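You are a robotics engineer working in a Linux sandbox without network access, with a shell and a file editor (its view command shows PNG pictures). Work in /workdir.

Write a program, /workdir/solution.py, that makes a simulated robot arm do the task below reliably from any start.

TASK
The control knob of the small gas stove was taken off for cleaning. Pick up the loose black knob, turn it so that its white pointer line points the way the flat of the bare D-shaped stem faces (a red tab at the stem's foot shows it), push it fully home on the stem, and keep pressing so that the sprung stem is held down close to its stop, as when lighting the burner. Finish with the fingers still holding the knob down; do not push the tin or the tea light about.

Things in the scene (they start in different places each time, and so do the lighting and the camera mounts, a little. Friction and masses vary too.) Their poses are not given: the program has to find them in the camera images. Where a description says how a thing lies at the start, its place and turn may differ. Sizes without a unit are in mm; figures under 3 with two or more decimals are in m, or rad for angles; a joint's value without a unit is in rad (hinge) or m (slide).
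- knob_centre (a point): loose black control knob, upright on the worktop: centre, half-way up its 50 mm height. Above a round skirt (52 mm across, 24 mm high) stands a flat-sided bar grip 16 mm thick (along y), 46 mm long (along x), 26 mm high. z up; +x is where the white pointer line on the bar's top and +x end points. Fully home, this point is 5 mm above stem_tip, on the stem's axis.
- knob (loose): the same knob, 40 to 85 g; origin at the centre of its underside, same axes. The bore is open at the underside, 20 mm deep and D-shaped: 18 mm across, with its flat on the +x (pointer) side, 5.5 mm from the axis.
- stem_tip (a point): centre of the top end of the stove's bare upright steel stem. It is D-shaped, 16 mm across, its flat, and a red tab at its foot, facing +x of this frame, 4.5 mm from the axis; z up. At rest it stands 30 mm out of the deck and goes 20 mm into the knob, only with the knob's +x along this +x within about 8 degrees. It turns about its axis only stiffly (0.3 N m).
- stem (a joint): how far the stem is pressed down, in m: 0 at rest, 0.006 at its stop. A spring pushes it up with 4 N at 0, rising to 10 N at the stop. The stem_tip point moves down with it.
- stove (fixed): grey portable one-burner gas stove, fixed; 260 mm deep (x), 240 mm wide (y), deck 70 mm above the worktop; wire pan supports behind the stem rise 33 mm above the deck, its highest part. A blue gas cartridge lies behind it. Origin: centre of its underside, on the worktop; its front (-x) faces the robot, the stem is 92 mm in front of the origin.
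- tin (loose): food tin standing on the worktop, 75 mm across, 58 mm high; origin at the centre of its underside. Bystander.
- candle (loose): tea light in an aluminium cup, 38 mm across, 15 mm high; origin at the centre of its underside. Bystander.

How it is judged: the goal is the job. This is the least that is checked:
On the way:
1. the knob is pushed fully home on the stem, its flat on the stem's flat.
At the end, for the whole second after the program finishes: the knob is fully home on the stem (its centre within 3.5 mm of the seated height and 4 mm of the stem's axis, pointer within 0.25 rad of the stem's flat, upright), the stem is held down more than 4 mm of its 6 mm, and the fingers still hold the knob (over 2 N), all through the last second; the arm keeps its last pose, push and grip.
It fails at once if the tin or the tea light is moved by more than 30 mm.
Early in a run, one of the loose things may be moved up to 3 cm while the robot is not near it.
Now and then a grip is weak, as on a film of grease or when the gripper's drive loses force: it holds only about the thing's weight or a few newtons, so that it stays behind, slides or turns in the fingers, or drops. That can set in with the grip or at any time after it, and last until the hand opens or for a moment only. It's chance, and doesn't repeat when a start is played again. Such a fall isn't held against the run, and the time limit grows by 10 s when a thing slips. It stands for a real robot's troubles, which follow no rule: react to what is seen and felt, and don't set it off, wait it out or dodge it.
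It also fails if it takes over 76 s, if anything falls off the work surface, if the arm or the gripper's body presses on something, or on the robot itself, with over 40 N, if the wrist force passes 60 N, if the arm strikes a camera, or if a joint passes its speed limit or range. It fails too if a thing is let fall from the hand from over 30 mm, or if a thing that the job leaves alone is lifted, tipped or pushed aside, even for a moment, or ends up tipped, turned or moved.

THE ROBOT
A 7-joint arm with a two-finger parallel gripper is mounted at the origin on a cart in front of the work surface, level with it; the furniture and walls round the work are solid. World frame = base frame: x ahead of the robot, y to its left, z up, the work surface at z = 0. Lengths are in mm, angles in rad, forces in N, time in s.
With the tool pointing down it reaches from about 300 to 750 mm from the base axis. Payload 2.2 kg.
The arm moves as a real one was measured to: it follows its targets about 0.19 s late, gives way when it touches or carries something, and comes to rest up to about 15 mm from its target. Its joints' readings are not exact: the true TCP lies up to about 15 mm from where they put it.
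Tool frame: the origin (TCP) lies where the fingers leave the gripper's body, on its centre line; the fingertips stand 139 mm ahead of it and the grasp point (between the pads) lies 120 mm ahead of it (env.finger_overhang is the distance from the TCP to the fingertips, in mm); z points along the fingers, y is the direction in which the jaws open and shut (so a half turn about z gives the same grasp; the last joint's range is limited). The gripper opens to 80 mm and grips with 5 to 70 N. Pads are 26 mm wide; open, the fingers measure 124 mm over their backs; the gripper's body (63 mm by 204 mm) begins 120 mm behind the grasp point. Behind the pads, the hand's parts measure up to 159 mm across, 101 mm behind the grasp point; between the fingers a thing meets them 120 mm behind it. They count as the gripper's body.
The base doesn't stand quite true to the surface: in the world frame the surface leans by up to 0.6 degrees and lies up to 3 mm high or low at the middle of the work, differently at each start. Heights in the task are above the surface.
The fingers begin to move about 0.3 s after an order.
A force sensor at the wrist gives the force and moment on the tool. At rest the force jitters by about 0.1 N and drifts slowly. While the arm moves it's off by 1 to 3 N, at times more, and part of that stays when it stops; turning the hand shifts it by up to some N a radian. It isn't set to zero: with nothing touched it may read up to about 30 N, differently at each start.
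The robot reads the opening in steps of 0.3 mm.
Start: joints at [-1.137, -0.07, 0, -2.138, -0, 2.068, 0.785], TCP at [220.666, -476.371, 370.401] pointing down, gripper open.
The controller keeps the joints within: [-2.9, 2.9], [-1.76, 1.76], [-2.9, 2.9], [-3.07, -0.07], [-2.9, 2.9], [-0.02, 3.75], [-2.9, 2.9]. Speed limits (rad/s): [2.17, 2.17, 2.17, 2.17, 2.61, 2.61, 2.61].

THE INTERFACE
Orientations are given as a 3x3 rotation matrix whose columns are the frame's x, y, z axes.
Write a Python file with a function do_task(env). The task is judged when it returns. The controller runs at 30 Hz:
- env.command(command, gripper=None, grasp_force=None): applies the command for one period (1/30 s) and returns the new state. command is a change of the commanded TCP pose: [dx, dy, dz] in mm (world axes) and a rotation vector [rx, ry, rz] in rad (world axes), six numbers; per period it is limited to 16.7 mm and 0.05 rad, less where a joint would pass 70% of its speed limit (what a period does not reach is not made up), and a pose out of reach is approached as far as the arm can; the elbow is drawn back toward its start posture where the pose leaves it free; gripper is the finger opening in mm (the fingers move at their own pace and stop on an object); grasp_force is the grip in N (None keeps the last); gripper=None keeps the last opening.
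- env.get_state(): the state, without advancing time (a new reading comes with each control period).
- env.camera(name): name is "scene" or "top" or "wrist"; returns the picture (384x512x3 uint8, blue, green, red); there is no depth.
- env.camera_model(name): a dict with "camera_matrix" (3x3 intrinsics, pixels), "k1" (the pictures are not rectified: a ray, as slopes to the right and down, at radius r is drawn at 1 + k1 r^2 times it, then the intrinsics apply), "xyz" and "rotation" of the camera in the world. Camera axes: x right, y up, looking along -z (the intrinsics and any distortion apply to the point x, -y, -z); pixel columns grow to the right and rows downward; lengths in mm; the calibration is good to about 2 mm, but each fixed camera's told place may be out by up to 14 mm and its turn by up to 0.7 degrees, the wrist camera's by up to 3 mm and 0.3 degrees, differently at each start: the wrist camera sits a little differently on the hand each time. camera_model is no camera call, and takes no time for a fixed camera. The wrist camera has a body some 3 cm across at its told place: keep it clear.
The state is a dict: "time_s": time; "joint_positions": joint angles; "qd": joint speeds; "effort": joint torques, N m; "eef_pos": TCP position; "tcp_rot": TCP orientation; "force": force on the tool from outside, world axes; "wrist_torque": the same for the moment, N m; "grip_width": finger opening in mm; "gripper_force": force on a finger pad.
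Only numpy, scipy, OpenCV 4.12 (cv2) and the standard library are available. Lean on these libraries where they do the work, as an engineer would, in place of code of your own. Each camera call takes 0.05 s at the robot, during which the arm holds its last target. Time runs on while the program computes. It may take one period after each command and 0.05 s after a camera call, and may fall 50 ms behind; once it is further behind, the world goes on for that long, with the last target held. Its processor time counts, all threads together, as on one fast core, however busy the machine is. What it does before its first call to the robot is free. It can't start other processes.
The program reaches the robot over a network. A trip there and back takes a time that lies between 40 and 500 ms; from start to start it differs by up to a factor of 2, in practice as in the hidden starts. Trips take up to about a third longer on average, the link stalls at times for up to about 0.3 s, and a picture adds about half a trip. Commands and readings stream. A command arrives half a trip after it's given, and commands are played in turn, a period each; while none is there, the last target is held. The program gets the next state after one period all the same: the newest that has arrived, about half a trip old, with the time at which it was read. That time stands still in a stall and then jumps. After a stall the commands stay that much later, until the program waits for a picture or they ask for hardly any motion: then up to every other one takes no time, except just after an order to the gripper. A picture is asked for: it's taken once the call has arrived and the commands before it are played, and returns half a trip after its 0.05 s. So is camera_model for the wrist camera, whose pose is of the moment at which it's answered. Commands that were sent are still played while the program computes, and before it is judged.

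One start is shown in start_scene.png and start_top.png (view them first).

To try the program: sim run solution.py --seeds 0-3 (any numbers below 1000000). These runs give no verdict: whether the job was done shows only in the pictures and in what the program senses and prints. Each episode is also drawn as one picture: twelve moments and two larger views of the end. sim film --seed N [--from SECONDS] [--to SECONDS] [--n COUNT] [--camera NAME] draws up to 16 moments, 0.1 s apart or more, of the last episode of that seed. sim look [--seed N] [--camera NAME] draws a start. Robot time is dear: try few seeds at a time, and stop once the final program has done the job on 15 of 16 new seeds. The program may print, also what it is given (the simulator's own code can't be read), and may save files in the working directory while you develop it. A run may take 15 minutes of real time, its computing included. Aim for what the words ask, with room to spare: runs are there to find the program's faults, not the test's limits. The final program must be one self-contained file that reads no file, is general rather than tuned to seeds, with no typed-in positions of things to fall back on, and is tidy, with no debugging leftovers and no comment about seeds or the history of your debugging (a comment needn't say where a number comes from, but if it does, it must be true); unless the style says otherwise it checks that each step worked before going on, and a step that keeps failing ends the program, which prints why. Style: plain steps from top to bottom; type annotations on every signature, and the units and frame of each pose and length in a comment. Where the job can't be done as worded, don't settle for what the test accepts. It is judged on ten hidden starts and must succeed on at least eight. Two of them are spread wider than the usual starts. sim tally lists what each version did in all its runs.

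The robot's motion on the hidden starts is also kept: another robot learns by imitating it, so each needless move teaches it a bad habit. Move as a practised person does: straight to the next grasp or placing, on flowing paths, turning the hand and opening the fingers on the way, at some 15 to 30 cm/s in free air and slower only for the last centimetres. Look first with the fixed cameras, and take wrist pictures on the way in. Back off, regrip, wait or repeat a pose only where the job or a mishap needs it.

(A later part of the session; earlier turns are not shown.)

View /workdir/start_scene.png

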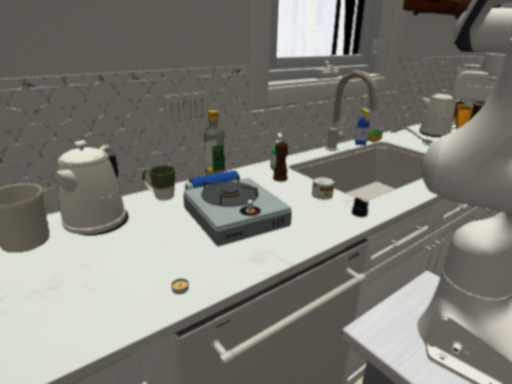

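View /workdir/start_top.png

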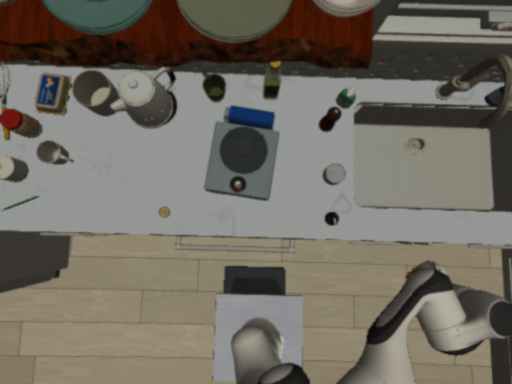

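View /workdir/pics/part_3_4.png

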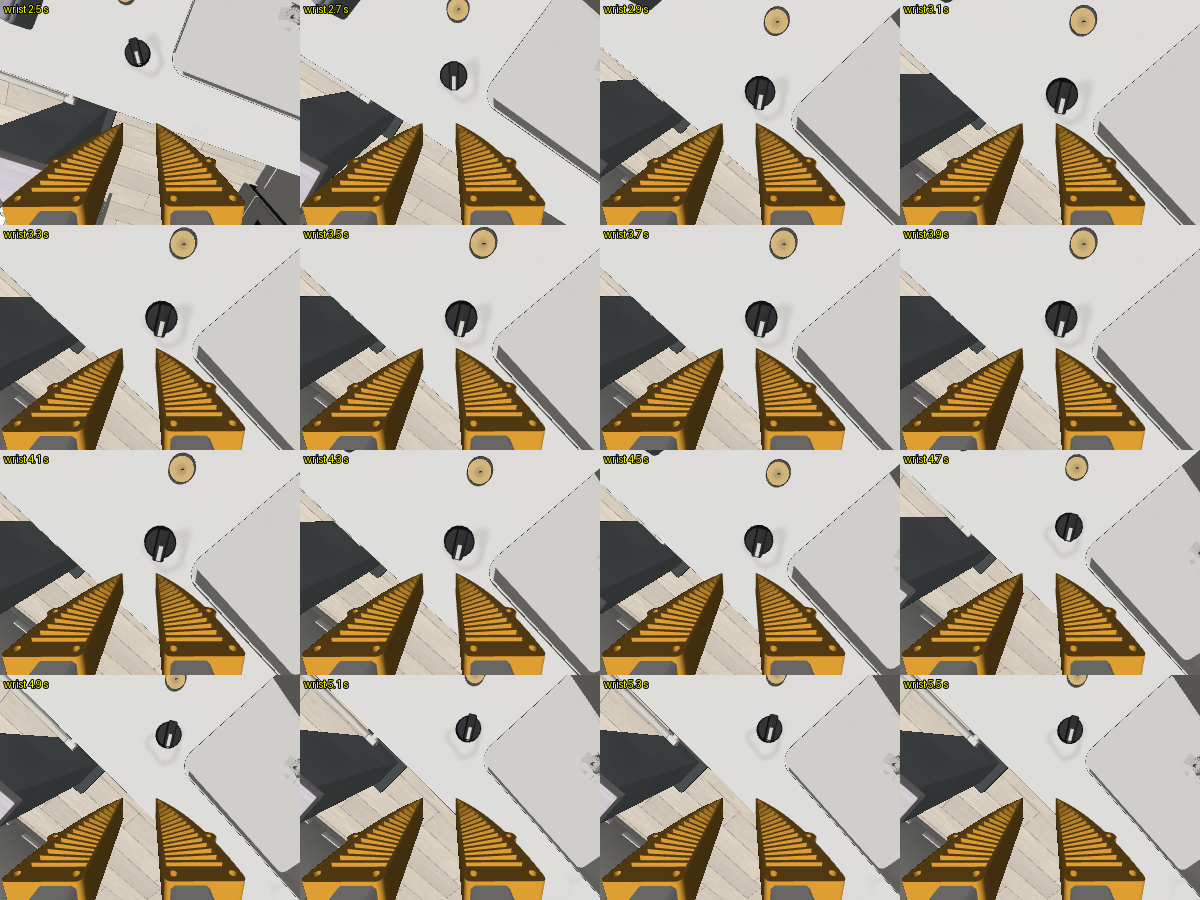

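```bash
cd /workdir; cat solution.py dev/rec.py > dbg.py; sim run dbg.py --seeds 3,6,7,8,9,10 | grep -v drawn
```

```text
seed 3: ran (31.42 s, 0.05 s of it while the program computed)
  peaks (forces smoothed over 0.04 s; joint_speed as a share of its limit): {'wrist_N': 25.31, 'joint_speed': 0.4}
  printed:
    5.32 approach_knob [598.62 433.94   9.27   4.5    0.  ] rough [566.   429.     0.     4.45   0.  ]
    7.48 grasp_knob [ -0.3    0.25 -24.6    3.14  -0.02]
    10.53 carry_to_stem [494.64  25.32 105.12   2.66   0.  ] [ -0.34   0.19 -24.91   3.14  -0.02]
    12.27 hover_over_stem [496.12  25.19 105.01   2.66   0.  ] shift [ 1.47 -0.13 -0.11] err [ 2.63  0.5  -6.12]
    14.22 press_on False mouth [-1.03 -0.68 -5.2 ] push 7.2 grip 44.9 w 13.9 q7 1.33
    The knob did not go home on the stem; lifting it to look again.
    16.55 carry_to_stem [497.37  16.36 106.44   2.67   0.  ] [ -0.37   0.31 -24.62   3.14  -0.02]
    18.27 hover_over_stem [496.43  24.36 106.57   2.67   0.  ] shift [-0.94  8.    0.13] err [ 0.08 10.32 -4.99]
    21.44 press_on False mouth [-0.47  0.16 -6.87] push 7.3 grip 45.0 w 13.9 q7 1.33
    The knob did not go home on the stem; lifting it to look again.
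    23.88 carry_to_stem [496.94  21.83 106.56   2.65   0.  ] [ -0.42   0.33 -24.52   3.14  -0.02]
    25.48 hover_over_stem [496.23  24.96 104.61   2.65   0.  ] shift [-0.71  3.13 -1.96] err [-1.47  2.95 -7.56]
    29.66 press_on True mouth [ -2.26  -1.31 -24.4 ] push 23.4 grip 45.0 w 13.9 q7 1.35
    Done: the knob is home on the stem and held down.
    END 29.66 dev/runs/9214580863.pkl cpu [0.03 0.03 0.05] 0.0
seed 6: ran (15.84 s, 0.05 s of it while the program computed)
  peaks (forces smoothed over 0.04 s; joint_speed as a share of its limit): {'wrist_N': 21.97, 'joint_speed': 0.61}
  printed:
    4.37 approach_knob [ 526.2  -275.57    8.19    4.9     0.  ] rough [ 518.   -273.      0.      5.06    0.  ]
    6.33 grasp_knob [ -4.61  -0.19 -21.26   3.14  -0.04]
    8.89 carry_to_stem [565.22 -43.34 111.33  -2.66   0.  ] [ -4.58  -0.24 -20.57   3.14  -0.05]
    10.69 hover_over_stem [563.49 -42.42 111.35  -2.66   0.  ] shift [-1.72  0.93  0.02] err [-1.52  1.25 -6.36]
    13.99 press_on True mouth [ -0.69   0.1  -24.5 ] push 18.3 grip 45.6 w 13.9 q7 0.20
    Done: the knob is home on the stem and held down.
    END 13.99 dev/runs/9214572903.pkl cpu [0.02 0.03 0.05] 0.0
seed 7: ran (17.14 s, 0.05 s of it while the program computed)
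  peaks (forces smoothed over 0.04 s; joint_speed as a share of its limit): {'wrist_N': 22.12, 'joint_speed': 0.47}
  printed:
    5.07 approach_knob [555.17 277.41  10.24   2.24   0.  ] rough [560.   282.     0.     2.36   0.  ]
    6.94 grasp_knob [ -0.7    1.48 -22.94   3.14  -0.01]
    9.16 carry_to_stem [515.66  49.94 109.89   2.76   0.  ] [ -0.83   1.63 -23.51   3.15  -0.01]
    10.68 hover_over_stem [517.04  50.38 109.74   2.76   0.  ] shift [ 1.38  0.44 -0.15] err [ 2.91  4.32 -4.75]
    15.30 press_on True mouth [  0.11  -0.38 -26.74] push 18.5 grip 45.0 w 13.9 q7 1.27
    Done: the knob is home on the stem and held down.
    END 15.3 dev/runs/9214573212.pkl cpu [0.02 0.03 0.06] 0.0
seed 8: ran (14.87 s, 0.05 s of it while the program computed)
  peaks (forces smoothed over 0.04 s; joint_speed as a share of its limit): {'wrist_N': 22.95, 'joint_speed': 0.27}
  printed:
    3.08 approach_knob [ 601.7  -295.28    8.7     3.31    0.  ] rough [ 581.   -297.      0.      3.49    0.  ]
    5.05 grasp_knob [ -2.14   1.1  -25.46   3.14  -0.03]
    8.02 carry_to_stem [530.23 160.24 106.71  -2.62   0.  ] [ -2.25   1.1  -26.18   3.14  -0.02]
    9.67 hover_over_stem [527.86 162.14 106.71  -2.62   0.  ] shift [-2.37  1.89 -0.  ] err [-1.71  3.56 -5.2 ]
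    13.04 press_on True mouth [ -0.56   0.33 -24.68] push 19.2 grip 45.0 w 13.9 q7 0.57
    Done: the knob is home on the stem and held down.
    END 13.04 dev/runs/9214571317.pkl cpu [0.02 0.03 0.06] 0.0
seed 9: ran (16.15 s, 0.31 s of it while the program computed)
  peaks (forces smoothed over 0.04 s; joint_speed as a share of its limit): {'wrist_N': 22.79, 'joint_speed': 0.57}
  printed:
    4.23 approach_knob [ 607.87 -115.76    7.54    5.21    0.  ] rough [ 590.   -114.      0.      5.32    0.  ]
    6.28 grasp_knob [ -2.32  -0.64 -23.14   3.14  -0.04]
    9.12 carry_to_stem [551.58  57.85 107.47  -2.81   0.  ] [ -2.23  -0.64 -22.12   3.14  -0.05]
    11.00 hover_over_stem [549.85  58.95 107.42  -2.81   0.  ] shift [-1.73  1.1  -0.05] err [-1.19  1.45 -5.81]
    14.27 press_on True mouth [ -0.75  -0.08 -24.57] push 19.5 grip 45.0 w 13.9 q7 0.56
    Done: the knob is home on the stem and held down.
    END 14.27 dev/runs/9214586584.pkl cpu [0.02 0.04 0.29] 0.0
seed 10: ran (21.71 s)
  peaks (forces smoothed over 0.04 s; joint_speed as a share of its limit): {'wrist_N': 24.08, 'joint_speed': 0.43}
  printed:
    3.17 approach_knob [ 552.61 -282.54    5.04    0.      0.  ] rough [ 545.  -270.     0.     6.2    0. ]
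    5.54 grasp_knob [ -0.81   2.36 -25.75  -0.     0.  ]
    Mishap: the knob slipped out of the fingers.
    8.11 search_for_knob [ 559.3  -305.64    6.82   -0.      0.  ]
    9.68 approach_knob [ 560.98 -302.27    5.73   -0.      0.  ] rough [ 559.3  -305.64    6.82   -0.      0.  ]
    11.70 grasp_knob [ -0.65   2.43 -27.83   0.     0.  ]
    15.66 carry_to_stem [490.62  72.73 106.5    2.97   0.  ] [ -0.26   2.41 -27.09   0.     0.  ]
    17.39 hover_over_stem [489.35  71.9  106.36   2.97   0.  ] shift [-1.27 -0.83 -0.14] err [-0.03 -0.22 -7.4 ]
    19.91 press_on True mouth [ -1.7   -0.41 -24.99] push 22.2 grip 45.0 w 13.2 q7 -2.02
    Done: the knob is home on the stem and held down.
    END 19.91 dev/runs/9214596169.pkl cpu [0.02 0.03 0.03] 0.0
6 run
```

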